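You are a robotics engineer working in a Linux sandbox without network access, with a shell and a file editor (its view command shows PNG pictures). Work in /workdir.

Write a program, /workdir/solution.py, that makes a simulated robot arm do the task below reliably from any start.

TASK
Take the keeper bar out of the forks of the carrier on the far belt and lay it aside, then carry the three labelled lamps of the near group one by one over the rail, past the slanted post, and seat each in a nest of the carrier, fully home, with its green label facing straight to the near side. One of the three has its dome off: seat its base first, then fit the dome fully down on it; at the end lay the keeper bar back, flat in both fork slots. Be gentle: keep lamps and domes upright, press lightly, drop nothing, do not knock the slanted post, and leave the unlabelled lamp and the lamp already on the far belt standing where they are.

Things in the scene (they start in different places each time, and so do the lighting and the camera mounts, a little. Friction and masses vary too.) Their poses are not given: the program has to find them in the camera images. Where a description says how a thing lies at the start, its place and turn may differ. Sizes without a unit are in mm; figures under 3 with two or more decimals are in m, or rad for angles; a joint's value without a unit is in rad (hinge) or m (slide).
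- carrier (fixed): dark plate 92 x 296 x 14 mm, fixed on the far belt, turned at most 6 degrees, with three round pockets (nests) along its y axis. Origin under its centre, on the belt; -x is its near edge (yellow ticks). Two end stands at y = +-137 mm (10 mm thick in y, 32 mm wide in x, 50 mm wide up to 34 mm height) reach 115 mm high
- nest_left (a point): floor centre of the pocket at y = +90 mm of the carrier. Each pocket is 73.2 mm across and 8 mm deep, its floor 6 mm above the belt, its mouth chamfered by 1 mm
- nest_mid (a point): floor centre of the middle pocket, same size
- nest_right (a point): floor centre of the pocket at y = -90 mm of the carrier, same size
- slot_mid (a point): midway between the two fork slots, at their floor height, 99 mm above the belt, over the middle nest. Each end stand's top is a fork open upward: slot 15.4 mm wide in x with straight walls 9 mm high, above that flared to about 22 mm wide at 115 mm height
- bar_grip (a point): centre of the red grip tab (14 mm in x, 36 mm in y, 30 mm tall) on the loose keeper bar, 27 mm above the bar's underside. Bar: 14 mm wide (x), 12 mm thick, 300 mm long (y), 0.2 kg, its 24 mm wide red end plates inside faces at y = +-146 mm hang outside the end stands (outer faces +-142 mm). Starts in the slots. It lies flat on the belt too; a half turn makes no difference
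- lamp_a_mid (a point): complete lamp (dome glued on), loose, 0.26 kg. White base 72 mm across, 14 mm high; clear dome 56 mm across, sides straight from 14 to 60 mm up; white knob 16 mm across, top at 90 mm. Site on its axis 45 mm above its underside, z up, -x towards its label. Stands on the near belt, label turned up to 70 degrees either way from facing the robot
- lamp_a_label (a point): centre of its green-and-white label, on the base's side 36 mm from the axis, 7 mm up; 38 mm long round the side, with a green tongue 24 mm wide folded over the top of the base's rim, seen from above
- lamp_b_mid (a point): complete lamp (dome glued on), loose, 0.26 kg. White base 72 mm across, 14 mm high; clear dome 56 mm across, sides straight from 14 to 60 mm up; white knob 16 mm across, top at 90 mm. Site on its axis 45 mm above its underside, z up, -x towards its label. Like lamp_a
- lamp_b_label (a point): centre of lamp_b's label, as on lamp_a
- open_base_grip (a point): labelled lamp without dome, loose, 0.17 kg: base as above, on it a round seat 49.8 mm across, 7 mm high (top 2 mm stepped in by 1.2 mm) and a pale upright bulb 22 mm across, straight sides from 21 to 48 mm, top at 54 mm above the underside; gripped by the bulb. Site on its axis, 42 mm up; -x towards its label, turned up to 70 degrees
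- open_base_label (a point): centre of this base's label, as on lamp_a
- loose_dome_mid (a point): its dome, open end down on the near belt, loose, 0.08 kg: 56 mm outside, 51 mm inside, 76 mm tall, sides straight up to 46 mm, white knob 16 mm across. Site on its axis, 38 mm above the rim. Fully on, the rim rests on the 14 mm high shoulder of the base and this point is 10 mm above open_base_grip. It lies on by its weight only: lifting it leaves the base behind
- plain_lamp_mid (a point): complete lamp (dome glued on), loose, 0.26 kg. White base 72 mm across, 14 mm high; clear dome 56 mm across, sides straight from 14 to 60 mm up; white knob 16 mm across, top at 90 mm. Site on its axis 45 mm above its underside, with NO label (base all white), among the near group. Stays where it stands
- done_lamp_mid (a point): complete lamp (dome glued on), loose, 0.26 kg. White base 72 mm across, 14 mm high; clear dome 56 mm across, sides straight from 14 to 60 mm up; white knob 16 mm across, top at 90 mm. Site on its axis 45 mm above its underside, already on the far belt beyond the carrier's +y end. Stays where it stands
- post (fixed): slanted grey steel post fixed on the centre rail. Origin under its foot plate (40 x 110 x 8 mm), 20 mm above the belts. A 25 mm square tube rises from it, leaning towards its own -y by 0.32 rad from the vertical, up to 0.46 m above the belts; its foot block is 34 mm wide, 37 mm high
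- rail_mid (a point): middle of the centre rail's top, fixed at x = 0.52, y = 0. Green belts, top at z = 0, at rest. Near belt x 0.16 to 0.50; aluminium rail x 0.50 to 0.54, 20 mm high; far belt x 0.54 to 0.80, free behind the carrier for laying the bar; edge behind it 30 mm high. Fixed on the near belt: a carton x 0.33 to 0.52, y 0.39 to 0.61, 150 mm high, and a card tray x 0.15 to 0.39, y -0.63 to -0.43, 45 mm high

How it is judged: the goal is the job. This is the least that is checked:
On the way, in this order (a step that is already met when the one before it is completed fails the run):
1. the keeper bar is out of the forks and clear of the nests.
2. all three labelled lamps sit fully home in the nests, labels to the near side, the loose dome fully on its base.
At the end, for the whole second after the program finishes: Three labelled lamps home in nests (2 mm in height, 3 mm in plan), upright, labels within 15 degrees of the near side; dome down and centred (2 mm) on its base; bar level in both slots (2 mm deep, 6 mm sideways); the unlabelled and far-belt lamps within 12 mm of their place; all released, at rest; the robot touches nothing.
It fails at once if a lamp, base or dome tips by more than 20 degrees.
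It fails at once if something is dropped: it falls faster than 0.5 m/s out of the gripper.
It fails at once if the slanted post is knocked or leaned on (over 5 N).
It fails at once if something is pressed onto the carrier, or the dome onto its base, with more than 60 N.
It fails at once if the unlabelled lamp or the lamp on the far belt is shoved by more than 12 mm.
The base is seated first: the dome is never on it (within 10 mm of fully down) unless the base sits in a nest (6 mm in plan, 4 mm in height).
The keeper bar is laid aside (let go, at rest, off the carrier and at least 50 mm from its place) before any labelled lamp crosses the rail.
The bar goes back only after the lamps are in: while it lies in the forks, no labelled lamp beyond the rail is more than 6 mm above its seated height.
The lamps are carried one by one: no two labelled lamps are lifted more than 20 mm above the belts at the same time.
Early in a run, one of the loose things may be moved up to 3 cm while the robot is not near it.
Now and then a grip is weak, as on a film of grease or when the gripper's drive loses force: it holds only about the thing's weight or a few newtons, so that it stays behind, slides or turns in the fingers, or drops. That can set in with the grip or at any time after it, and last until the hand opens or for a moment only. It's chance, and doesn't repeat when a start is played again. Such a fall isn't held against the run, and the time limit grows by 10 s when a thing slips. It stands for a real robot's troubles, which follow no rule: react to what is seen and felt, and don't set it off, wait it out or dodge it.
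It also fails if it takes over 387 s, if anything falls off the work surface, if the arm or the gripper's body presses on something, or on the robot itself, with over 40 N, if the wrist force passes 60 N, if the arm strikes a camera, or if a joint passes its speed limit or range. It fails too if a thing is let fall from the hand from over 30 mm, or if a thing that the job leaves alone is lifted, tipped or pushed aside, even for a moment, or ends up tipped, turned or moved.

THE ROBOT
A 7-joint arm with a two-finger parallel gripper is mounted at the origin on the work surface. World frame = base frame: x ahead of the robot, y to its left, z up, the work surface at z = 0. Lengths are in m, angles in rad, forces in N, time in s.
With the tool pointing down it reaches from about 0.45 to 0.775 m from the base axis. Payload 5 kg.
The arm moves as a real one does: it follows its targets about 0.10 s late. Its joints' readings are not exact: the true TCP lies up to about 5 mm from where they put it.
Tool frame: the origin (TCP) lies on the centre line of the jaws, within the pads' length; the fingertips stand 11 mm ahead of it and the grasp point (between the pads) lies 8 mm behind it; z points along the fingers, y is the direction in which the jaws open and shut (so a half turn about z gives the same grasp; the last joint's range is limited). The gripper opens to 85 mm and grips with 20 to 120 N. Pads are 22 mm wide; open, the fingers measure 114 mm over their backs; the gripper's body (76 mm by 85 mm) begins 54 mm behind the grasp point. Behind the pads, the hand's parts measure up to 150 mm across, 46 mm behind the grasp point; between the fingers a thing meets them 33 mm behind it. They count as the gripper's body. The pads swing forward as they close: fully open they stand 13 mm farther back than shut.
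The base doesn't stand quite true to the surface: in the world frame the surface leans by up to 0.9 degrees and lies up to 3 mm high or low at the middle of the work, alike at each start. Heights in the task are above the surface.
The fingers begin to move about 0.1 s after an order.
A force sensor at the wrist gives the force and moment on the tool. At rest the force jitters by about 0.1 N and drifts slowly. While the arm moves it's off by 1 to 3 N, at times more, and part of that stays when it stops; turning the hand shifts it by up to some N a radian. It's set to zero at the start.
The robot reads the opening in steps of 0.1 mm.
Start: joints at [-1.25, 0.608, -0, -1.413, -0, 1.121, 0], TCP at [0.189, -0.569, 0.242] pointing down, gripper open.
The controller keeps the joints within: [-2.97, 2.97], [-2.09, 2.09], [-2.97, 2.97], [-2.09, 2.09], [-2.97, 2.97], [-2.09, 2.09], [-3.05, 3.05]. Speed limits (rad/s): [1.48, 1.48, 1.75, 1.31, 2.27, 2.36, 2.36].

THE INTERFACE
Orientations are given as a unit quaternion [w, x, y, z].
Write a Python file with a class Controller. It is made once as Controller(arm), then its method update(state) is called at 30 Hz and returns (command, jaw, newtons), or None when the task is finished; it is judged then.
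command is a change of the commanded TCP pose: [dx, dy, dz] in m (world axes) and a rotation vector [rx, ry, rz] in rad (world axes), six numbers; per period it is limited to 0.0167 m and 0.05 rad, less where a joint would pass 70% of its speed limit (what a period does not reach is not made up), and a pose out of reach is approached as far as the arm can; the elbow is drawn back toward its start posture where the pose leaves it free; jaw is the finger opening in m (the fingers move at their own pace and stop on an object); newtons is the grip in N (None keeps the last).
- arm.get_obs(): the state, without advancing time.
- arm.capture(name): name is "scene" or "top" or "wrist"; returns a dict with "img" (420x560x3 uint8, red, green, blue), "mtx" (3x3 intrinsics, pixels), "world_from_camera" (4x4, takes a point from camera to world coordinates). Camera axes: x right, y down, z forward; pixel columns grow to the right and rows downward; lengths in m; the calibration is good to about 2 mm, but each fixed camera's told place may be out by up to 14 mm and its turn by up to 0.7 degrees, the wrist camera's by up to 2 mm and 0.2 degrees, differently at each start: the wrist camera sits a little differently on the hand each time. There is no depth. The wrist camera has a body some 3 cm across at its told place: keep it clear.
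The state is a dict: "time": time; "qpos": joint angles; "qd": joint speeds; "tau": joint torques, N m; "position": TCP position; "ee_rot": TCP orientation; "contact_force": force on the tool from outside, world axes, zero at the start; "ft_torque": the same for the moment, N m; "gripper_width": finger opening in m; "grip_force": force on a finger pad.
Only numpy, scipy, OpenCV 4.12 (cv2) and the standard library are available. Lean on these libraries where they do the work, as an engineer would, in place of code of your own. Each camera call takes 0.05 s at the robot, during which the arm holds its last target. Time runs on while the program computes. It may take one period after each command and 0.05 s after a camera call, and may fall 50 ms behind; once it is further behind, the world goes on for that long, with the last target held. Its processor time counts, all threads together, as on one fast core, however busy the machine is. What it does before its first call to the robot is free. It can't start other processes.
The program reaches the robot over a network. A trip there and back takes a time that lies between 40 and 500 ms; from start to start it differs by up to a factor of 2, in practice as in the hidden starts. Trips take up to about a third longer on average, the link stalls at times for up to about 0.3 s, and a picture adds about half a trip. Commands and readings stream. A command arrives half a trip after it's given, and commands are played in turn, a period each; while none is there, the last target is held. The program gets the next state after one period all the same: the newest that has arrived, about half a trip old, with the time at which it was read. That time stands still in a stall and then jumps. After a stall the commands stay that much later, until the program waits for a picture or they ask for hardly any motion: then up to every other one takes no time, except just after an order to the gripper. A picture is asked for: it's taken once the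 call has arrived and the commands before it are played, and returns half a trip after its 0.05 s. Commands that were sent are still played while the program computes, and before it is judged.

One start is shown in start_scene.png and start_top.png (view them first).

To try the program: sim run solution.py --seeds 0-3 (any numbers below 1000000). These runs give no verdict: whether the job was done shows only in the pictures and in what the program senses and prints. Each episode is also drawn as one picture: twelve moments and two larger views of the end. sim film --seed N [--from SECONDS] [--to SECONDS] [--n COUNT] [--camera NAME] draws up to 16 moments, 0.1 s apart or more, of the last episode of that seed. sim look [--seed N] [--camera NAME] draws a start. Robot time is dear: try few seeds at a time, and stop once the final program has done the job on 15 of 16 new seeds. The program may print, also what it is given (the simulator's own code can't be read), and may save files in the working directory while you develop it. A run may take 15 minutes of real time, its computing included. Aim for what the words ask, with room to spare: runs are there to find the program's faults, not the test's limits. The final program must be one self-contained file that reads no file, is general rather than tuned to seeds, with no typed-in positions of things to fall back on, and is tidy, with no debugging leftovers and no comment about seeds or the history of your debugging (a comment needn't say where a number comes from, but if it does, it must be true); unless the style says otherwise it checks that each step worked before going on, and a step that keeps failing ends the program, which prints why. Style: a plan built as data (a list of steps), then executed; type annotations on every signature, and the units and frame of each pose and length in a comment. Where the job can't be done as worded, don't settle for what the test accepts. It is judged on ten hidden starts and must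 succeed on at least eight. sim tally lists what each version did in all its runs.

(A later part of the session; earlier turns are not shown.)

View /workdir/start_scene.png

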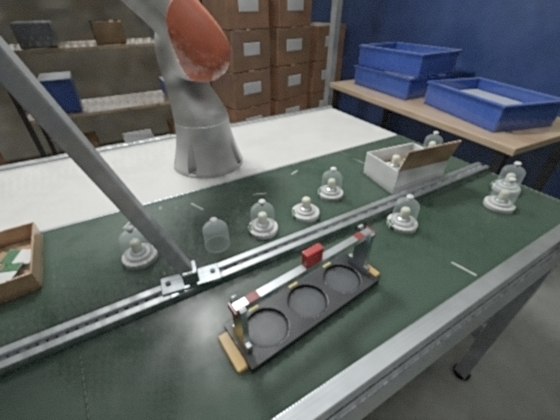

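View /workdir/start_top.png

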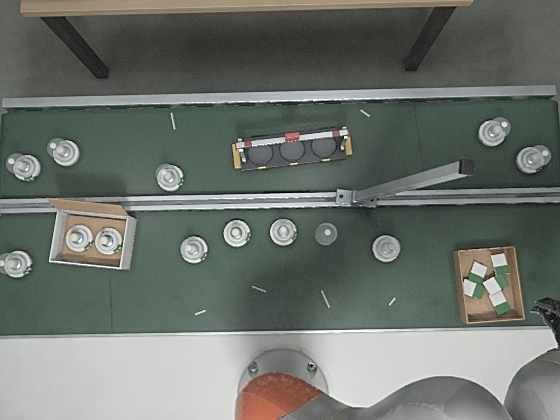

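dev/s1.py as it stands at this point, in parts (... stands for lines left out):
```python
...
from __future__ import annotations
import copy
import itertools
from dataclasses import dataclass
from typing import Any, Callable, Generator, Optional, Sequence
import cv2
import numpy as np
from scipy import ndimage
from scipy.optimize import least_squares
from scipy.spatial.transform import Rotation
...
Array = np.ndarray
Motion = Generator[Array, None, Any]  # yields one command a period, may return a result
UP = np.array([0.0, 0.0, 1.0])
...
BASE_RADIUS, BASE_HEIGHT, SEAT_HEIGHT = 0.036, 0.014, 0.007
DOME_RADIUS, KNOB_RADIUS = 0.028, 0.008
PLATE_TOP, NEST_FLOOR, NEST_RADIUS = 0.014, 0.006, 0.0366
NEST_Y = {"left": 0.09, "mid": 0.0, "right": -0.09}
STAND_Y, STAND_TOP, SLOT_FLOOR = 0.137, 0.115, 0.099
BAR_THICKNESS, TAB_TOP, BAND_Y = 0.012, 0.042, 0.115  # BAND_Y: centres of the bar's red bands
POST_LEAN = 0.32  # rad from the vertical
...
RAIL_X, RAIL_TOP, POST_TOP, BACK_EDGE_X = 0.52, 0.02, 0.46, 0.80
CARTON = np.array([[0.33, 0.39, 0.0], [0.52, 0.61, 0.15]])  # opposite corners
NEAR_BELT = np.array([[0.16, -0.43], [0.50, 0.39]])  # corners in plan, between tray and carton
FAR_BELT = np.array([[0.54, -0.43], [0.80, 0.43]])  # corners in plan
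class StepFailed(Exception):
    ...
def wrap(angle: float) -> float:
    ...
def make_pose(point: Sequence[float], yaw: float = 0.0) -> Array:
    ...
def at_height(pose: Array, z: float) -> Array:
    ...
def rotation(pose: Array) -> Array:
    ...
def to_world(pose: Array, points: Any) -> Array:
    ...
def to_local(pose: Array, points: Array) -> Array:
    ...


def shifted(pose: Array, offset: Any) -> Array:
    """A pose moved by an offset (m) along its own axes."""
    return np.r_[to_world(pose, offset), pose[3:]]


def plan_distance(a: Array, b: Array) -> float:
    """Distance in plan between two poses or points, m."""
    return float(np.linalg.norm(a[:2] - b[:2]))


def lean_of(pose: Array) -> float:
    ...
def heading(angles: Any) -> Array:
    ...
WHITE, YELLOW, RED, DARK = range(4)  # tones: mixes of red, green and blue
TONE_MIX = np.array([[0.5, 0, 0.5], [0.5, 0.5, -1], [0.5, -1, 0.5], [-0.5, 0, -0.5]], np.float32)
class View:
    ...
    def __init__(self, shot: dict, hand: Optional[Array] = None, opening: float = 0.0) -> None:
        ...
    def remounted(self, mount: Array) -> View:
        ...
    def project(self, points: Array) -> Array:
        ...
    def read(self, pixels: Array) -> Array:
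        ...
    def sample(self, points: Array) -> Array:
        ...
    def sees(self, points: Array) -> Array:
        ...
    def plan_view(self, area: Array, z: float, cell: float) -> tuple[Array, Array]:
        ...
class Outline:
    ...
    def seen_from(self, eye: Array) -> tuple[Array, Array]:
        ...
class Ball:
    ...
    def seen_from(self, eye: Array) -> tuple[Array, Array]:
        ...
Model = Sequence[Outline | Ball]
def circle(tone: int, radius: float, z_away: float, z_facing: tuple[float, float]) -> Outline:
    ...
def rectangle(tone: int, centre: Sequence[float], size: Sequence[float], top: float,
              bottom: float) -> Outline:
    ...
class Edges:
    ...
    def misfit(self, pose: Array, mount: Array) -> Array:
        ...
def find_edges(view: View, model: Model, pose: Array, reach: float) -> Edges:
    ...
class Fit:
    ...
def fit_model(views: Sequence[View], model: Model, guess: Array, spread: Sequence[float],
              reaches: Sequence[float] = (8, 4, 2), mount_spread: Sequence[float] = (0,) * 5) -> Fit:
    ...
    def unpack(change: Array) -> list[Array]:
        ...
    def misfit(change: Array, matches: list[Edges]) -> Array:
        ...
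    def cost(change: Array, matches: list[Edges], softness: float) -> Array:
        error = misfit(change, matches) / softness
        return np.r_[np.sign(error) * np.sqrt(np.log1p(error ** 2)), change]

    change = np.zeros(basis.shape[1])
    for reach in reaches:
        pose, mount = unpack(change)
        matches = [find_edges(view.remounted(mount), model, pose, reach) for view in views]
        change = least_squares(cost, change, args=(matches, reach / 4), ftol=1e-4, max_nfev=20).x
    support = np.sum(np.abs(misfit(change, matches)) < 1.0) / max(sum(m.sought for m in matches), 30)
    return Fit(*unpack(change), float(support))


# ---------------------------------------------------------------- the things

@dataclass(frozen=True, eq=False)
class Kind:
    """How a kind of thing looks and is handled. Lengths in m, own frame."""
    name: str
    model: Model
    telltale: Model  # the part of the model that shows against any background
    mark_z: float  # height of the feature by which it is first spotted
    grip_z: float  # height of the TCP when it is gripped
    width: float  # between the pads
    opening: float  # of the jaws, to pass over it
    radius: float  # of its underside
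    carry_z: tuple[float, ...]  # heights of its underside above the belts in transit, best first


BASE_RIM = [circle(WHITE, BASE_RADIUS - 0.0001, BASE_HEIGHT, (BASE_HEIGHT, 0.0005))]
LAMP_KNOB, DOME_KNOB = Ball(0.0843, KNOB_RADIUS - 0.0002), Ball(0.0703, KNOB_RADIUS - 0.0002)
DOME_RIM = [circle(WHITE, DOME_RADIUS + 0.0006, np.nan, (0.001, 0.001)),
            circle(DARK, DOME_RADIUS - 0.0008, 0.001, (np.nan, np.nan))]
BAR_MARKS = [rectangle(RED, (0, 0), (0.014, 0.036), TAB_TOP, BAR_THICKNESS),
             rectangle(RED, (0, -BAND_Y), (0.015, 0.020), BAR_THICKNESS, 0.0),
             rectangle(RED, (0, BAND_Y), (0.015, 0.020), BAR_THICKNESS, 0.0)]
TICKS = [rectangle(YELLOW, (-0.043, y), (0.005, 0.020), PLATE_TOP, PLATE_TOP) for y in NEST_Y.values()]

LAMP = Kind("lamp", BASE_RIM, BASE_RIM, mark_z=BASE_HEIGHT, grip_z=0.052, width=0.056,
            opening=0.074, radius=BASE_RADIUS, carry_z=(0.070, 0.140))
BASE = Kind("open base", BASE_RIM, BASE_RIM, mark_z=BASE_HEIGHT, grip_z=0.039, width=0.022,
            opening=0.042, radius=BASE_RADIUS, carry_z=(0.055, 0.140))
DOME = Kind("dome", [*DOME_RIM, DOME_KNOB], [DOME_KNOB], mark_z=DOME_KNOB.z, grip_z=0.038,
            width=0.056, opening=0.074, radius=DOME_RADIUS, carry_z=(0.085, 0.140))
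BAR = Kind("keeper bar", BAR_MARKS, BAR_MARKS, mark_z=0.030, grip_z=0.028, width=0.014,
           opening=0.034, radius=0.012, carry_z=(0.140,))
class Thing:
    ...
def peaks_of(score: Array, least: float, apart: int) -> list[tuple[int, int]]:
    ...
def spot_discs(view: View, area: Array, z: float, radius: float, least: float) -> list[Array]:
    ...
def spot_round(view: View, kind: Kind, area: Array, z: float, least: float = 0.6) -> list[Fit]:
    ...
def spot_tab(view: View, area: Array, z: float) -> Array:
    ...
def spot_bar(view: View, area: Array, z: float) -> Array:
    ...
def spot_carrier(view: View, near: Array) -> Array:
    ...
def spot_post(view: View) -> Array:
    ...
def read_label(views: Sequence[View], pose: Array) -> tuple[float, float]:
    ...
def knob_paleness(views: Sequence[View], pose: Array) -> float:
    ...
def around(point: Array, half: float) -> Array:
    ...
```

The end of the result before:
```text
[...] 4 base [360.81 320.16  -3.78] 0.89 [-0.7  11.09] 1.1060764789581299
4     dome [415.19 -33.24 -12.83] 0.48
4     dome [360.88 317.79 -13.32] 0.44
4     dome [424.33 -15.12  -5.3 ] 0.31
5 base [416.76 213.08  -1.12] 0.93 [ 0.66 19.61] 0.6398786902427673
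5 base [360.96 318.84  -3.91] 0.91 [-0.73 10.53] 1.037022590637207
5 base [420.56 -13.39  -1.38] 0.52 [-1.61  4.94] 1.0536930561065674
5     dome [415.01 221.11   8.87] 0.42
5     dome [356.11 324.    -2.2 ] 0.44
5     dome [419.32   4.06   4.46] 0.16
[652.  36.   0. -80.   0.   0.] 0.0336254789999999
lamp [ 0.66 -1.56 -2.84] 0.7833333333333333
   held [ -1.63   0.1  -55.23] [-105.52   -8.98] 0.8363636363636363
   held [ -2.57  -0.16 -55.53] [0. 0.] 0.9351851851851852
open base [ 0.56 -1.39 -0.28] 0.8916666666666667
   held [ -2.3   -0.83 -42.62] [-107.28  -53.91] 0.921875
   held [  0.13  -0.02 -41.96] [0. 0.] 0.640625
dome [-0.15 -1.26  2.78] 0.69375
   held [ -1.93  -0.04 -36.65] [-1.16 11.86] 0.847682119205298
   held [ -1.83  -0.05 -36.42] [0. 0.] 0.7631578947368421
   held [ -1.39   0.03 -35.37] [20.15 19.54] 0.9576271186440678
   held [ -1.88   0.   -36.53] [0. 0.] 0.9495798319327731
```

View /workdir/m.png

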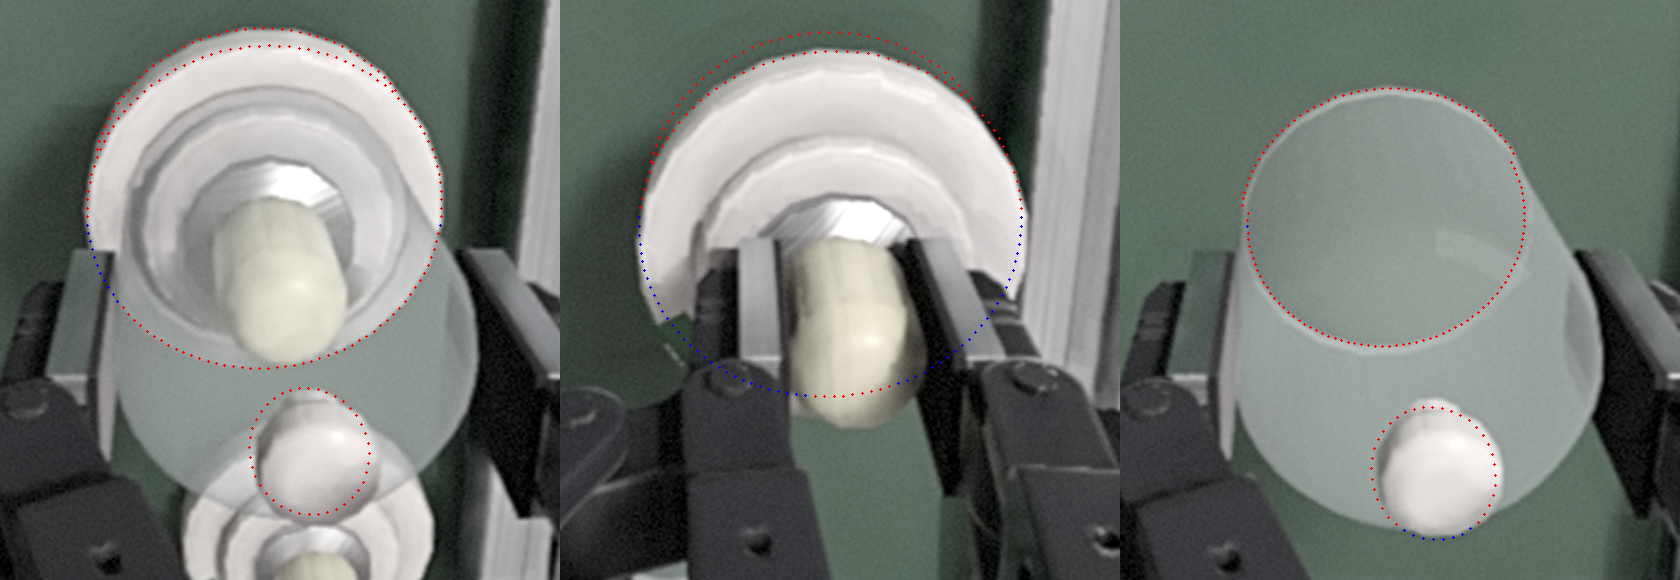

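```bash
cd /workdir; python3 - <<'E'
s=open('dev/s1.py').read()
def rep(a,b):
    global s
    assert s.count(a)==1,a
    s=s.replace(a,b)
rep("def plan_distance",'''def pose_from(point: Array, axes: Array, near_yaw: float) -> Array:
    """The pose at a point (m) with a rotation matrix, its yaw within pi of near_yaw (rad)."""
    sine = np.cross(UP, axes[:, 2])
    lean = sine / np.sinc(np.arcsin(min(np.linalg.norm(sine), 1.0)) / np.pi)
    level = cv2.Rodrigues(-lean)[0] @ axes
    return np.r_[point, near_yaw + wrap(np.arctan2(level[1, 0], level[0, 0]) - near_yaw), lean[:2]]


def compose(frame: Array, pose: Array) -> Array:
    """The world pose of a pose that is given in a frame."""
    return pose_from(to_world(frame, pose[:3]), rotation(frame) @ rotation(pose), frame[3] + pose[3])


def inverse(pose: Array) -> Array:
    """The world's pose in a pose's frame."""
    return pose_from(to_local(pose, np.zeros(3)), rotation(pose).T, -pose[3])


def plan_distance''')
rep("circle(WHITE, BASE_RADIUS - 0.0001, BASE_HEIGHT, (BASE_HEIGHT, 0.0005))","circle(WHITE, BASE_RADIUS - 0.0002, 0.013, (0.013, 0.0005))")
rep("DOME_RADIUS + 0.0006","DOME_RADIUS + 0.0009");rep("DOME_RADIUS - 0.0008","DOME_RADIUS - 0.0005")
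open('dev/s1.py','w').write(s)
E
cat > dev/s2.py <<'E'
# ---------------------------------------------------------------- reach and clearance

SHOULDER_Z, UPPER_ARM, FOREARM, WRIST_TO_TCP = 0.36, 0.42, 0.40, 0.288  # m
JOINT_SPEEDS = 0.55 * np.array([1.48, 1.48, 1.31, 2.36])  # rad/s allowed to joints 1, 2, 4 and 7
CAMERA = np.array([0.081, 0.017, 0.131])  # m, hand frame


def arm_angles(hands: Array) -> Array:
    """Joints 1, 2, -4 and 7 (rad) for Nx6 hand poses, with the elbow straight up."""
    wrist = hands[:, :3] + WRIST_TO_TCP * Rotation.from_rotvec(hands[:, [4, 5, 5]] * [1, 1, 0]).apply(UP)
    out, up = np.hypot(wrist[:, 0], wrist[:, 1]), wrist[:, 2] - SHOULDER_Z
    cosine = (out ** 2 + up ** 2 - UPPER_ARM ** 2 - FOREARM ** 2) / (2 * UPPER_ARM * FOREARM)
    elbow, turn = np.arccos(np.clip(cosine, -1, 1)), np.arctan2(wrist[:, 1], wrist[:, 0])
    return np.c_[turn, np.arctan2(out, up) - elbow / 2, elbow, turn - hands[:, 3]]


def reachable(hands: Array) -> bool:
    """Whether the arm can take all of Nx6 hand poses."""
    _, _, elbow, twist = arm_angles(hands).T
    return bool(np.all((elbow > 0.45) & (elbow < 2.075) & (np.abs(twist) < 2.85)))


def sweep(start: Array, end: Array, shares: Array) -> Array:
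    """Hand poses at shares (0 to 1) of a move that swings about the base axis."""
    a, b = (np.r_[np.hypot(p[0], p[1]), np.arctan2(p[1], p[0]), p[2:]] for p in (start, end))
    polar = a + shares[:, None] * (b - a)
    return np.c_[polar[:, :1] * heading(polar[:, 1])[:, :2], polar[:, 2:]]


def hand_balls(opening: float) -> Array:
    """Balls (x, y, z, radius; m, hand frame) that cover the fingers, the camera and the wrist."""
    finger = np.array([[0, opening / 2 + 0.006, 0.002, 0.012], [0, opening / 2 + 0.006, 0.02, 0.013],
                       [0, opening / 2 + 0.012, 0.04, 0.018], [0, 0.053, 0.064, 0.022],
                       [0, 0.04, 0.09, 0.03]])
    trunk = [[0, 0, 0.11, 0.048], [0, 0, 0.17, 0.055], [0, 0, 0.23, 0.07], [0, 0, 0.29, 0.09],
             [0, 0, 0.37, 0.08]]
    return np.vstack([finger, finger * [1, -1, 1, 1], trunk, np.r_[CAMERA, 0.025]])


def load_balls(kind: Kind, held: Array) -> Array:
    """Balls (x, y, z, radius; m, hand frame) that cover the underside of a thing held at a pose."""
    size = 0.008
    ring = (kind.radius - size) * heading(np.linspace(0, 2 * np.pi, 24, endpoint=False))
    centres = to_world(held, np.vstack([ring, 0.4 * ring[::4]]) + size * UP)
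    return np.c_[centres, np.full(len(centres), size)]


class Space:
    """The obstacles, and ways for the hand between them."""

    def __init__(self, capsules: Sequence[Array]) -> None:
        """Each capsule is its two end points and its radius with a margin; m, world."""
        table = np.array(capsules)
        self.starts, self.spans, self.radii = table[:, :3], table[:, 3:6] - table[:, :3], table[:, 6]

    def clearance(self, hands: Array, balls: Array) -> float:
        """The least gap (m) that balls in the hand frame leave at Nx6 hand poses; -1 out of reach."""
        if not reachable(hands):
            return -1.0
        centres = np.array([to_world(hand, balls[:, :3]) for hand in hands])
        offsets = centres[:, :, None] - self.starts
        along = np.clip(np.sum(offsets * self.spans, axis=-1) / np.sum(self.spans ** 2, axis=-1), 0, 1)
        gaps = np.linalg.norm(offsets - along[..., None] * self.spans, axis=-1) - self.radii
        carton = np.linalg.norm(centres - np.clip(centres, *CARTON), axis=-1) - 0.005
        return float(np.min(np.minimum(gaps.min(axis=-1), carton) - balls[:, 3]))

    def route(self, start: Array, end: Array, heights: Sequence[float], balls: Array) -> list[Array]:
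        """Hand poses from start to end, crossing at the first of heights (m) that leaves a way."""
        bearings = np.arctan2([start[1], end[1]], [start[0], end[0]])
        yaws = (start[3], (start[3] + end[3]) / 2, end[3])
        detours = [[], [make_pose(end[:3] - [0.07, 0, 0], end[3])]]
        for radius, yaw in itertools.product((0.42, 0.47, 0.52, 0.56), yaws):
            ring = [make_pose(radius * heading(b), yaw) for b in np.linspace(*bearings, 3)]
            detours += [[via] for via in ring] + [[ring[0], ring[2]]]
            detours.append([make_pose([radius, 0, 0], yaw)])
        detours.sort(key=lambda vias: sum(
            max(plan_distance(a, b), 0.15 * abs(a[3] - b[3])) + 0.05
            for a, b in itertools.pairwise([start, *vias, end])))
        for z, vias in itertools.product(heights, detours):
            way = [at_height(pose, z) for pose in (start, *vias, end)]
            if all(self.clearance(sweep(a, b, np.linspace(0, 1, 25)), balls) > 0
                   for a, b in itertools.pairwise(way)):
                return way + [end]
        raise StepFailed("there is no clear way for the hand")


# ---------------------------------------------------------------- the robot

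RATE = 30.0  # commands a second
GRIP_FORCE = 22.0  # N
TOUCH_FORCE = 4.5  # N; more than any thing's weight, which leaves the wrist when it is set down
BUMP_FORCE = 30.0  # N
TOUCH_LEAD = 0.0004  # m; the arm is stiff, so this lead of target over reading bounds the push


class Robot:
    """Motion, gripping and pictures. Its generator methods yield one command a period."""

    def __init__(self, arm: Any, state: dict) -> None:
        self.arm, self.state = arm, state
        self.target = np.zeros(6)  # commanded hand pose, world
        self.target = self.hand()
        self.jaw = float(state["gripper_width"])  # commanded opening, m
        self.least_width = 0.0  # m; a smaller opening means that the held thing is gone
        self.mount = np.zeros(5)  # correction of the wrist camera, as in View.remounted

    def hand(self) -> Array:
        """The hand's pose as last read, world."""
        axes = Rotation.from_quat(np.roll(self.state["ee_rot"], -1)).as_matrix() * [1, -1, -1]
        return pose_from(np.array(self.state["position"]), axes, self.target[3])

    def wrench(self) -> Array:
        """Force (N) and moment about the TCP (N m) on the hand as last read, world axes."""
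        return np.r_[self.state["contact_force"], self.state["ft_torque"]]

    def step(self, pose: Array) -> Array:
        """The command that takes the target to a hand pose."""
        if self.state["gripper_width"] < self.least_width:
            raise StepFailed("it slipped out of the fingers")
        turn = Rotation.from_matrix(rotation(pose) @ rotation(self.target).T).as_rotvec()
        command, self.target = np.r_[pose[:3] - self.target[:3], turn], pose.copy()
        return command

    def wait(self, seconds: float, until: Callable[[], bool] = lambda: False) -> Motion:
        """Hold still for a time, or until a condition holds."""
        for _ in range(round(seconds * RATE)):
            if until():
                return
            yield self.step(self.target)

    def move(self, goal: Array, speed: float = 0.3) -> Motion:
        """Move smoothly to a hand pose, at a top speed in m/s; stop if something is struck."""
        start, force = self.target, self.wrench()[:3]
        rates = np.abs(np.diff(arm_angles(sweep(start, goal, np.linspace(0, 1, 11))), axis=0)) * 10
        length, turn = np.linalg.norm(goal[:3] - start[:3]), np.linalg.norm(goal[3:] - start[3:])
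        cruise = max(length / speed, turn / 1.3, np.max(rates / JOINT_SPEEDS))  # s at top speed
        count = int(np.ceil(RATE * max(np.pi / 2 * cruise, np.sqrt(6 * length), np.sqrt(turn))))
        for pose in sweep(start, goal, (1 - np.cos(np.linspace(0, np.pi, count + 1)[1:])) / 2):
            if np.linalg.norm(self.wrench()[:3]) > max(BUMP_FORCE, np.linalg.norm(force) + 10):
                raise StepFailed("the hand met something on its way")
            yield self.step(pose)

    def arrived(self) -> bool:
        """Whether the last reading shows the hand at rest at its target."""
        return bool(np.linalg.norm(self.state["position"] - self.target[:3]) < 0.0003
                    and np.abs(self.state["qd"]).max() < 0.02)

    def settle(self) -> Motion:
        """Wait for the hand to come to rest, and make up any motion that it has lost."""
        for _ in range(3):
            yield from self.wait(1.5, self.arrived)
            if np.linalg.norm(self.state["position"] - self.target[:3]) < 0.0005:
                return
            goal, self.target = self.target, self.hand()
            yield from self.move(goal, speed=0.05)
        raise StepFailed("the hand does not reach its target")

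    def look(self) -> Motion:
        """Return a wrist view, taken at rest."""
        yield from self.wait(0.3)
        shot = self.arm.capture("wrist")
        self.state = self.arm.get_obs()
        return View(shot, self.hand(), self.state["gripper_width"]).remounted(self.mount)

    def grip(self, width: float) -> Motion:
        """Close on a thing of a width (m), and check that it is held firmly."""
        self.jaw = width - 0.008
        yield from self.wait(2.0, lambda: self.state["grip_force"] > 0.7 * GRIP_FORCE)
        yield from self.wait(0.1)
        if abs(self.state["gripper_width"] - width) > 0.004:
            raise StepFailed("the fingers did not close on it")
        if self.state["grip_force"] < 0.5 * GRIP_FORCE:
            raise StepFailed("the grip is weak")
        self.least_width = width - 0.005

    def release(self, opening: float) -> Motion:
        """Open the jaws to an opening (m)."""
        self.jaw, self.least_width = opening, 0.0
        yield from self.wait(3.0, lambda: self.state["gripper_width"] > opening - 0.003)
        if self.state["gripper_width"] <= opening - 0.003:
            raise StepFailed("the fingers do not open")

    def feel_down(self, lowest: float) -> Motion:
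        """Creep down until something is touched, or the TCP is at height lowest (m, world).

        Returns the change in wrench at the touch, or None without one.
        """
        yield from self.settle()
        readings = []
        for _ in range(4):
            readings.append(self.wrench())
            yield self.step(self.target)
        rest, sag = np.mean(readings, axis=0), self.target[2] - self.state["position"][2]
        for _ in range(round(60 * RATE)):
            push, z = self.wrench() - rest, self.state["position"][2] + sag
            if np.linalg.norm(push[:3]) > TOUCH_FORCE:
                yield self.step(np.r_[self.target[:2], z, self.target[3:]])
                return push
            if z < lowest + 0.0002:
                return None
            z = min(self.target[2], max(z - TOUCH_LEAD, self.target[2] - 0.002 / RATE))
            yield self.step(np.r_[self.target[:2], z, self.target[3:]])
        raise StepFailed("the hand does not come down")


# ---------------------------------------------------------------- the job

LOOK_Z, TRAVEL_Z = 0.135, 0.185  # TCP heights, m: clear of the lamps, and of the bar in its forks


@dataclass(frozen=True)
class Site:
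    """Where a thing is to go. Lengths in m."""
    pose: Array  # the thing's pose there, world
    depth: float  # how far above that pose it can first touch
    side: int  # +1 or -1: the side (along the site's y) that the camera should be on
    slack: float  # how far it may lie from that pose in plan


class Job:
    """What is known of the scene, and the skills that the plan's steps name."""

    def __init__(self, robot: Robot) -> None:
        self.robot = robot
        self.things: dict[str, Thing] = {}
        self.post: Optional[Array] = None  # ends of its axis, m, world
        self.carrier: Optional[Array] = None  # pose, world
        self.load: Optional[Thing] = None  # the thing between the fingers
        self.held = np.zeros(6)  # its pose, hand frame

    # -- getting about

    def space(self, ignore: Optional[Thing] = None) -> Space:
        """The obstacles as last seen, without one thing."""
        capsules = [np.r_[self.post.ravel(), 0.035]]
        for x, y in itertools.product((-0.012, 0, 0.012), (-STAND_Y, STAND_Y)):
            capsules.append(np.r_[to_world(self.carrier, [[x, y, 0], [x, y, STAND_TOP]]).ravel(), 0.009])
        for thing in self.things.values():
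            if thing is ignore:
                continue
            if thing.kind is BAR:
                parts = [([0, -0.14, 0.006], [0, 0.14, 0.006], 0.016), ([0, 0, 0], [0, 0, 0.025], 0.024)]
            else:
                parts = [([0, 0, 0], [0, 0, thing.kind.grip_z + 0.01], 0.034)]
            capsules += [np.r_[to_world(thing.pose, [a, b]).ravel(), radius] for a, b, radius in parts]
        return Space(capsules)

    def travel(self, goal: Array) -> Motion:
        """Take the empty hand to a pose."""
        start, space, balls = self.robot.target, self.space(), hand_balls(self.robot.jaw)
        balls[:, 3] += 0.005
        way = [goal]
        if space.clearance(sweep(start, goal, np.linspace(0, 1, 40)), balls) <= 0:
            way = space.route(start, goal, [max(start[2], goal[2]), TRAVEL_Z], balls)
        for pose in way:
            yield from self.robot.move(pose)

    def look_from(self, pose: Array) -> Motion:
        """Return a wrist view with the empty hand at a pose."""
        yield from self.travel(pose)
        return (yield from self.robot.look())

    # -- surveying

    def survey_far_belt(self) -> Motion:
        """Find the post, the carrier, the bar and the far lamp, and calibrate the wrist camera."""
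        top = View(self.robot.arm.capture("top"))
        rough_bar = spot_bar(top, FAR_BELT, SLOT_FLOOR)
        self.post, self.carrier = spot_post(top), at_height(rough_bar, 0.0)
        self.things, self.robot.mount = {"bar": Thing(BAR, rough_bar)}, np.zeros(5)
        views = []
        for x, y, z, yaw in ((-0.05, 0.02, 0.23, -1.57), (-0.04, 0.0, 0.18, -1.57),
                             (-0.085, 0.0, 0.18, 0.0), (-0.01, 0.02, 0.23, 1.57),
                             (0.0, 0.0, 0.175, 1.57)):  # hand poses, carrier frame
            views.append((yield from self.look_from(compose(self.carrier, make_pose([x, y, z], yaw)))))
            if len(views) == 1:
                self.carrier = spot_carrier(views[0], rough_bar)
        fit = fit_model(views, TICKS, self.carrier, [0.01, 0.01, 0.005, 0.03, 0.01, 0],
                        (10, 6, 4, 2), mount_spread=[0.002, 0.002, 0.003, 0.003, 0.003])
        if fit.support < 0.4:
            raise StepFailed("the carrier's ticks are not seen clearly")
        self.carrier, self.robot.mount = fit.pose, fit.mount
        self.things["bar"].pose = shifted(self.carrier, SLOT_FLOOR * UP)
        top.eye[:2] += self.carrier[:2] - rough_bar[:2]
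        self.post = spot_post(top)
        for index, centre in enumerate(spot_discs(top, FAR_BELT, BASE_HEIGHT, BASE_RADIUS, 0.6)):
            if plan_distance(centre, self.carrier) > STAND_Y + BASE_RADIUS:
                self.things[f"far lamp {index}"] = Thing(LAMP, make_pose(centre * [1, 1, 0]))

    def survey_near_belt(self) -> Motion:
        """Find and tell apart the five things of the near group, looking from the labels' side."""
        self.robot.jaw, views = 0.085, []
        for bearing in np.linspace(-0.66, 0.66, 5):
            pose = make_pose(0.43 * heading(bearing) + 0.2 * UP, bearing + 2.7)
            views.append((yield from self.look_from(pose)))
        bases: list[Array] = []
        sightings = [fit for view in views for fit in spot_round(view, BASE, NEAR_BELT, 0.0)]
        for sighting in sorted(sightings, key=lambda fit: -fit.support):
            if all(plan_distance(sighting.pose, base) > 0.05 for base in bases):
                fit = fit_model(views, BASE_RIM, sighting.pose, [0.005, 0.005, 0.005, 0, 0, 0], (4, 2))
                if fit.support > 0.5 and abs(fit.pose[2]) < 0.015:
                    bases.append(fit.pose)
        domes = [fit for view in views for fit in spot_round(view, DOME, NEAR_BELT, 0.0)
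                 if all(plan_distance(fit.pose, base) > 0.055 for base in bases)]
        if len(bases) != 4 or not domes:
            raise StepFailed(f"saw {len(bases)} of 4 bases, and the dome {len(domes)} times")
        bases.sort(key=lambda pose: knob_paleness(views, pose))
        bases[1:] = sorted(bases[1:], key=lambda pose: read_label(views, pose)[1])
        bases[2:] = sorted(bases[2:], key=lambda pose: -pose[1])
        if knob_paleness(views, bases[0]) > min(knob_paleness(views, b) for b in bases[1:]) - 0.1:
            raise StepFailed("cannot tell which lamp has no dome")
        found = {"dome": Thing(DOME, max(domes, key=lambda fit: fit.support).pose)}
        for name, pose in zip(("open base", "plain lamp", "left lamp", "right lamp"), bases):
            yaw, green = read_label(views, pose)
            if (green > LABEL_GREEN) == (name == "plain lamp"):
                raise StepFailed("cannot tell which lamp has no label")
            found[name] = Thing(BASE if name == "open base" else LAMP, make_pose(pose, yaw))
        self.things.update(found)

    # -- finding one thing and a grasp for it

    def site(self, name: str) -> Site:
        """The site of a name used in the plan."""
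        if name == "aside":
            gap = min(0.11, BACK_EDGE_X - 0.042 - self.carrier[0])
            return Site(shifted(self.carrier, [gap, 0, 0]), 0.002, 1, 0.012)
        if name == "forks":
            return Site(shifted(self.carrier, SLOT_FLOOR * UP), 0.012, 1, 0.004)
        if name == "open base":
            seat = to_world(self.things[name].pose, BASE_HEIGHT * UP)
            return Site(np.r_[seat, self.carrier[3:]], SEAT_HEIGHT, 1, 0.002)
        y = NEST_Y[name.removesuffix(" nest")]
        return Site(shifted(self.carrier, [0, y, NEST_FLOOR]), PLATE_TOP - NEST_FLOOR,
                    -1 if y > 0 else 1, 0.002)

    def choose_grasp(self, thing: Thing, site: Site) -> Array:
        """The roomiest hand pose on a thing that leaves the jaws about across the carrier at a site."""
        kind, space, options = thing.kind, self.space(ignore=thing), []
        bearing = np.arctan2(thing.pose[1], thing.pose[0])
        play = {BAR: 0.0, LAMP: 0.45}.get(kind, 1.2)  # rad; a lamp's jaws must pass an end stand
        for side, twist in itertools.product((1, -1), np.unique(np.linspace(-play, play, 9))):
            grasp = compose(thing.pose, make_pose(kind.grip_z * UP, side * np.pi / 2 + twist))
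            grasp[3] = bearing + wrap(grasp[3] - bearing)
            way = sweep(grasp, self.above(thing, grasp), np.linspace(0, 1, 5))
            gap = space.clearance(way, hand_balls(kind.opening))
            merit = min(gap, 0.012) - 0.006 * abs(twist) + 0.002 * side * site.side
            if gap > -0.003:
                options.append((merit, grasp))
        if not options:
            raise StepFailed("there is no room to grip it")
        return max(options, key=lambda option: option[0])[1]

    @staticmethod
    def above(thing: Thing, grasp: Array) -> Array:
        """The upright hand pose over a grasp, from which a thing is looked at."""
        return at_height(grasp, min(LOOK_Z + max(thing.pose[2], 0.0), TRAVEL_Z))

    def second_viewpoint(self, thing: Thing, hand: Array) -> Array:
        """A free hand pose beside one, with the camera over the thing's label side if it can be."""
        overhead = to_world(thing.pose, [-0.02, 0, 0]) - to_world(hand, CAMERA)
        sideways = 0.05 * heading(thing.pose[3] + np.array([2, 1, 3, 0]) * np.pi / 2)
        space, balls = self.space(), hand_balls(self.robot.jaw)
        for shift, rise in itertools.product([overhead, 0.6 * overhead, *sideways], (0, 0.02, 0.04)):
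            pose = hand + make_pose([shift[0], shift[1], rise])
            if space.clearance(pose[None], balls) > 0.008:
                return pose
        return hand + make_pose(0.04 * UP)

    def spot(self, thing: Thing, view: View) -> Array:
        """Rough pose of a thing in a view taken near where it should be."""
        area, z = around(thing.pose, 0.12), thing.pose[2]
        if thing.kind is BAR:
            return spot_bar(view, area, z)
        others = [other.pose for other in self.things.values()
                  if other.kind is not BAR and plan_distance(other.pose, thing.pose) > 0.02]
        poses = [fit.pose for fit in spot_round(view, thing.kind, area, z, least=0.45)
                 if all(plan_distance(fit.pose, other) > 0.045 for other in others)]
        if not poses:
            raise StepFailed("it is not in sight")
        return make_pose(min(poses, key=lambda pose: plan_distance(pose, thing.pose)), thing.pose[3])

    def locate(self, thing: Thing, hand: Array) -> Motion:
        """Measure a thing's pose from two views, the first with the hand at a pose above it."""
        views = [(yield from self.look_from(hand))]
        thing.pose = self.spot(thing, views[0])
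        views.append((yield from self.look_from(self.second_viewpoint(thing, hand))))
        spread = [0.005, 0.005, 0.01] + ([0.05, 0.03, 0] if thing.kind is BAR else [0, 0, 0])
        fit = fit_model(views, thing.kind.model, thing.pose, spread)
        if fit.support < 0.35:
            raise StepFailed("it is not seen clearly")
        thing.pose = fit.pose
        if thing.kind in (LAMP, BASE):
            turn, green = read_label(views, thing.pose)
            if green < LABEL_GREEN:
                raise StepFailed("its label is not seen")
            thing.pose[3] = wrap(thing.pose[3] + turn)

    # -- moving one thing

    def check_hold(self) -> Motion:
        """Look at the thing in the hand and update its pose there; return how far it slid, m."""
        kind, view = self.load.kind, (yield from self.robot.look())
        fits = [fit_model([view], kind.telltale, compose(view.hand, self.held - make_pose(slide * UP)),
                          [0.0005, 0.0005, 0.002, 0, 0, 0], (3, 2))
                for slide in np.arange(0, 0.025, 0.004)]
        best = max(fits, key=lambda fit: fit.support + 0.1 * (fit is fits[0]))
        held = compose(inverse(view.hand), best.pose)
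        slid = self.held[2] - held[2]
        if best.support > 0.3 and abs(slid) > 0.0025:
            self.held = held
            return slid
        return 0.0

    def pick(self, thing: Thing, grasp: Array) -> Motion:
        """Grip a thing with the hand at a pose, and lift it."""
        robot, kind = self.robot, thing.kind
        yield from self.travel(self.above(thing, grasp))
        yield from robot.move(grasp, speed=0.12)
        yield from robot.settle()
        self.load, self.held = thing, compose(inverse(grasp), thing.pose)
        self.held[3] = wrap(self.held[3])
        yield from robot.grip(kind.width)
        yield from robot.move(grasp + make_pose(0.012 * UP), speed=0.03)
        yield from robot.move(at_height(grasp, max(kind.carry_z[0] + kind.grip_z, grasp[2] + 0.03)), 0.15)
        yield from self.check_hold()

    def carry(self, site: Site) -> Motion:
        """Take the held thing to above a site, as low as is clear."""
        robot, kind = self.robot, self.load.kind
        heights = [z - self.held[2] for z in kind.carry_z]
        over = at_height(compose(site.pose, inverse(self.held)), heights[0])
        balls = np.vstack([hand_balls(kind.width), load_balls(kind, self.held)])
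        for pose in self.space(ignore=self.load).route(robot.target, over, heights, balls):
            yield from robot.move(pose)
        yield from self.check_hold()

    def insert(self, site: Site) -> Motion:
        """Lower the held thing until it is home, stepping off any edge that it lands on."""
        robot, nudge = self.robot, np.zeros(6)
        home = compose(site.pose, inverse(self.held))
        yield from robot.move(home + make_pose((site.depth + 0.003) * UP), speed=0.08)
        for _ in range(8):
            push = yield from robot.feel_down(home[2] - 0.004)
            if robot.target[2] - home[2] < 0.003:
                return
            touch = robot.target.copy()
            yield from self.check_hold()
            home = compose(site.pose, inverse(self.held))
            if touch[2] - home[2] < 0.003:
                return
            nudge[:2] += 0.0007 * self.way_in(push)
            yield from robot.move(touch + make_pose(0.0007 * UP))
            yield from robot.move(np.r_[(home + nudge)[:2], robot.target[2], home[3:]])
        raise StepFailed("it does not go fully home")

    def way_in(self, push: Array) -> Array:
        """The unit vector in plan that leads the held thing off an edge, from the wrench felt there."""
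        force = push[:3]
        if np.linalg.norm(force[:2]) > 0.6 * force[2]:
            way = force[:2]
        else:
            moment = push[3:] - np.cross(self.held[2] * UP, force)  # about the thing's underside
            contact = np.array([-moment[1], moment[0]])
            way = contact if self.load.kind is DOME else -contact
        return way / max(np.linalg.norm(way), 1e-9)

    def let_go(self) -> Motion:
        """Open the hand and draw it straight up, clear of the thing."""
        robot, thing = self.robot, self.load
        thing.pose, self.load = compose(robot.hand(), self.held), None
        yield from robot.release(thing.kind.opening)
        yield from robot.move(self.above(thing, robot.target), speed=0.15)

    def transfer(self, name: str, site_name: str) -> Motion:
        """Take a thing to a site, and check that it is there."""
        thing, site = self.things[name], self.site(site_name)
        self.robot.jaw = thing.kind.opening
        yield from self.locate(thing, self.above(thing, self.choose_grasp(thing, site)))
        yield from self.pick(thing, self.choose_grasp(thing, site))
        yield from self.carry(site)
        yield from self.insert(site)
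        yield from self.let_go()
        if thing.kind is DOME:
            yield from self.robot.look()
            yield from self.look_from(self.second_viewpoint(thing, self.robot.target))
        else:
            yield from self.locate(thing, self.robot.target)

    def recover(self) -> Motion:
        """After a failure, leave the hand empty and clear of everything."""
        yield from self.robot.wait(0)


# ---------------------------------------------------------------- the plan

@dataclass(frozen=True)
class Step:
    """A skill of Job, what it is applied to, and how often it may be tried."""
    title: str
    skill: Callable[..., Motion]
    arguments: tuple[str, ...] = ()
    tries: int = 1


PLAN = [
    Step("survey the far belt", Job.survey_far_belt, tries=2),
    Step("lay the keeper bar aside", Job.transfer, ("bar", "aside")),
    Step("survey the near belt", Job.survey_near_belt, tries=3),
    Step("seat the open base", Job.transfer, ("open base", "mid nest")),
    Step("fit the dome", Job.transfer, ("dome", "open base")),
    Step("seat the left lamp", Job.transfer, ("left lamp", "left nest")),
    Step("seat the right lamp", Job.transfer, ("right lamp", "right nest")),
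    Step("lay the keeper bar back", Job.transfer, ("bar", "forks")),
]


def execute(plan: Sequence[Step], job: Job) -> Motion:
    """Run the steps in turn, trying each again if it fails; stop at one that keeps failing."""
    for step in plan:
        for attempt in range(step.tries):
            try:
                if attempt:
                    yield from job.recover()
                yield from step.skill(job, *step.arguments)
            except StepFailed as failure:
                print(f"{job.robot.state['time']:5.1f} s  {step.title}: failed, {failure}")
            else:
                print(f"{job.robot.state['time']:5.1f} s  {step.title}: done")
                break
        else:
            print(f"Stopping: could not {step.title} in {step.tries} tries, for the reasons above.")
            return


class Controller:
    """Plays the plan, one command a period."""

    def __init__(self, arm: Any) -> None:
        self.robot = Robot(arm, arm.get_obs())
        self.commands = execute(PLAN, Job(self.robot))

    def update(self, state: dict) -> Optional[tuple[Array, float, float]]:
        """The next change of pose (m, rad; world axes), jaw opening (m) and grip (N); None when done."""
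        self.robot.state = state
        command = next(self.commands, None)
        return None if command is None else (command, self.robot.jaw, GRIP_FORCE)
E
sed -i 's/^TONE_MIX = \(.*\)$/TONE_MIX = \1\nLABEL_GREEN = 5.0  # the least greenness, in picture levels, that counts as a label/' dev/s1.py
cat dev/s1.py dev/s2.py > solution.py
cat > dev/hook.py <<'E'


# ======== development hook
import pickle, os, time as _t
np.set_printoptions(precision=2,suppress=True,linewidth=170)
_LOG=dict(st=[],pics=[],ev=[])
def _mm(p): return np.r_[p[:3]*1e3,np.degrees(p[3:])]
def _wrap(cls,name,after):
    f=getattr(cls,name)
    def g(self,*a,**k):
        r=yield from f(self,*a,**k)
        after(self,r,*a); return r
    setattr(cls,name,g)
def _p(*a): print('      ',f"[{_LOG['st'][-1]['time']:.1f} #{len(_LOG['pics'])-1}]",*a)
def _loc(s,r,t,*a):
    _LOG['ev'].append(('loc',len(_LOG['pics'])-1,t.kind.name,t.pose.copy(),s.carrier,s.robot.mount))
    _p('loc',t.kind.name,_mm(t.pose),*(('in carrier',_mm(compose(inverse(s.carrier),t.pose))) if t.pose[0]>.55 else ()))
_wrap(Job,'locate',_loc)
def _hold(s,r):
    _LOG['ev'].append(('hold',len(_LOG['pics'])-1,s.load.kind.name,s.held.copy(),s.carrier,s.robot.mount))
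    if r: _p('HOLD CHANGED',r,_mm(s.held))
_wrap(Job,'check_hold',_hold)
_wrap(Robot,'feel_down',lambda s,r,low:_p('touch',round((s.target[2]-low-.004)*1e3,2),r))
def _probe(job):
    R=job.robot;base=R.target+make_pose(.001*UP);yield from R.move(base);out=[]
    for ax in ((0,) if job.load.kind is BAR else (0,1)):
        e=[]
        for sg in (1,-1):
            d=make_pose(sg*rotation(job.carrier)[:,ax]*[1,1,0]);yield from R.wait(.7);f0=R.wrench()[:3];p0=R.state['position'].copy()
            for i in range(150):
                if (R.wrench()[:3]-f0)@d[:3]<-1.5: break
                yield R.step(R.target+d*.00002)
            e.append(sg*(R.state['position']-p0)@d[:3]*1e3);yield from R.move(base)
        out.append((np.mean(e),e[0]-e[1]))
    _p('PROBE centre,play (carrier x;y)',np.array(out).ravel(),'yaw',round(R.target[3],2));_LOG['ev'].append(('probe',len(_LOG['pics'])-1,job.load.kind.name,base,out))
    yield from R.move(base-make_pose(.001*UP))
if PROBE:
    _ins=Job.insert
    def _insert(s,site):
        yield from _ins(s,site)
        if site.depth>.003: yield from _probe(s)
    Job.insert=_insert
class _Arm:
    def __init__(s,a): s.a=a
    def get_obs(s): return s.a.get_obs()
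    def capture(s,n):
        d=s.a.capture(n);_LOG['pics'].append(dict(d,name=n,st=s.a.get_obs(),yaw=s.c.robot.target[3],target=s.c.robot.target));return d
_C=Controller
class Controller(_C):
    def __init__(s,arm):
        a=_Arm(arm);a.c=s;super().__init__(a)
    def dump(s):
        i=0
        while os.path.exists(f'/workdir/dev/r{i}.pkl'): i+=1
        pickle.dump((_LOG['st'],_LOG['pics'],_LOG['ev']),open(f'/workdir/dev/r{i}.pkl','wb'));print('log',f'r{i}')
    def update(s,st):
        _LOG['st'].append(dict(st,cmd=s.robot.target,jaw=s.robot.jaw))
        try: r=super().update(st)
        except Exception:
            import traceback;print(traceback.format_exc());r=None
        if r is None: s.dump()
        return r
E
cat > dev/go.sh <<'E'
cd /workdir; (cat solution.py; echo "PROBE=${2:-0}"; cat dev/hook.py; cat ${3:-/dev/null}) > dev/run.py; sim run dev/run.py --seeds $1
E
bash dev/go.sh 3-4 1
```

```text
seed 3: ran (98.79 s, 1.65 s of it while the program computed)
  peaks (forces smoothed over 0.04 s; joint_speed as a share of its limit): {'wrist_N': 5.76, 'joint_speed': 0.5}
  printed:
     13.6 s  survey the far belt: done
           [16.0 #7] loc keeper bar [627.32 -37.22  95.84   1.32  -1.5    0.  ] in carrier [ 1.27 -2.26 94.96 -0.11 -1.27  0.03]
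           [38.5 #9] touch -4.18 None
           [42.1 #11] loc keeper bar [736.15 -31.99  -1.67   1.46  -0.65   0.  ] in carrier [110.21   0.62  -2.52   0.02  -0.43   0.01]
     42.6 s  lay the keeper bar aside: done
     54.9 s  survey the near belt: done
           [59.0 #18] loc open base [453.49  10.81   0.65  44.     0.     0.  ]
           [76.0 #20] touch 6.74 [-0.15 -0.95  4.74 -0.05  0.05  0.02]
           [79.0 #21] touch 6.79 [-0.11 -1.52  4.37 -0.21 -0.    0.01]
           [81.7 #22] touch 6.95 [-0.3  -0.76  4.47 -0.08  0.08 -0.  ]
           [84.6 #23] touch 7.04 [-0.58 -0.74  4.6  -0.06  0.07  0.  ]
           [87.5 #24] touch 7.03 [-0.49 -0.54  4.52 -0.07  0.09  0.01]
           [90.2 #25] touch 7.15 [-0.71 -0.59  4.52 -0.05  0.08  0.  ]
           [93.3 #26] touch 7.18 [-0.73 -0.49  4.43 -0.06  0.1  -0.  ]
           [96.1 #27] touch 7.19 [-0.78 -0.38  4.47 -0.02  0.11 -0.  ]
     97.2 s  seat the open base: failed, it does not go fully home
    Stopping: could not seat the open base in 1 tries, for the reasons above.
    log r0
seed 4: ran (120.22 s, 1.63 s of it while the program computed)
  peaks (forces smoothed over 0.04 s; joint_speed as a share of its limit): {'wrist_N': 8.35, 'joint_speed': 0.51}
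  printed:
     15.6 s  survey the far belt: done
           [18.1 #7] loc keeper bar [670.13  14.29  93.    -4.35  -1.37   0.  ] in carrier [ 1.62 -2.39 95.25  0.   -1.03 -0.08]
           [46.2 #9] touch -4.18 None
           [50.4 #11] loc keeper bar [757.99   9.88  -4.98  -4.28  -0.62   0.  ] in carrier [89.52  0.45 -2.76  0.07 -0.28 -0.02]
     51.2 s  lay the keeper bar aside: done
     65.0 s  survey the near belt: done
           [68.8 #18] loc open base [421.01 180.45  -2.7   64.     0.     0.  ]
           [74.7 #19] HOLD CHANGED 0.006604012460613214 [  0.1   -0.11 -45.6  -90.    -0.     0.  ]
           [90.3 #20] touch 6.06 [ 0.66 -1.37  4.28 -0.28  0.02  0.03]
           [93.8 #21] touch 6.33 [ 0.03 -2.55  4.4  -0.48  0.03  0.02]
           [97.0 #22] touch 6.6 [-0.04 -2.4   3.97 -0.49  0.08  0.01]
           [101.1 #23] touch 6.36 [ 0.25 -1.64  4.26 -0.36  0.06  0.02]
           [104.6 #24] touch 6.56 [-0.19 -2.44  4.14 -0.48  0.06  0.01]
           [108.8 #25] touch 6.81 [-0.46 -3.07  5.09 -0.59  0.13  0.01]
           [112.8 #26] touch 6.69 [-0.3  -1.96  4.25 -0.38  0.13  0.02]
           [117.1 #27] touch 6.95 [ 0.   -2.6   4.   -0.5   0.07  0.01]
    118.5 s  seat the open base: failed, it does not go fully home
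    Stopping: could not seat the open base in 1 tries, for the reasons above.
    log r1
seed 3 drawn, picture: /workdir/pics/film_6_3.png
seed 4 drawn, picture: /workdir/pics/film_6_4.png
2 run
```

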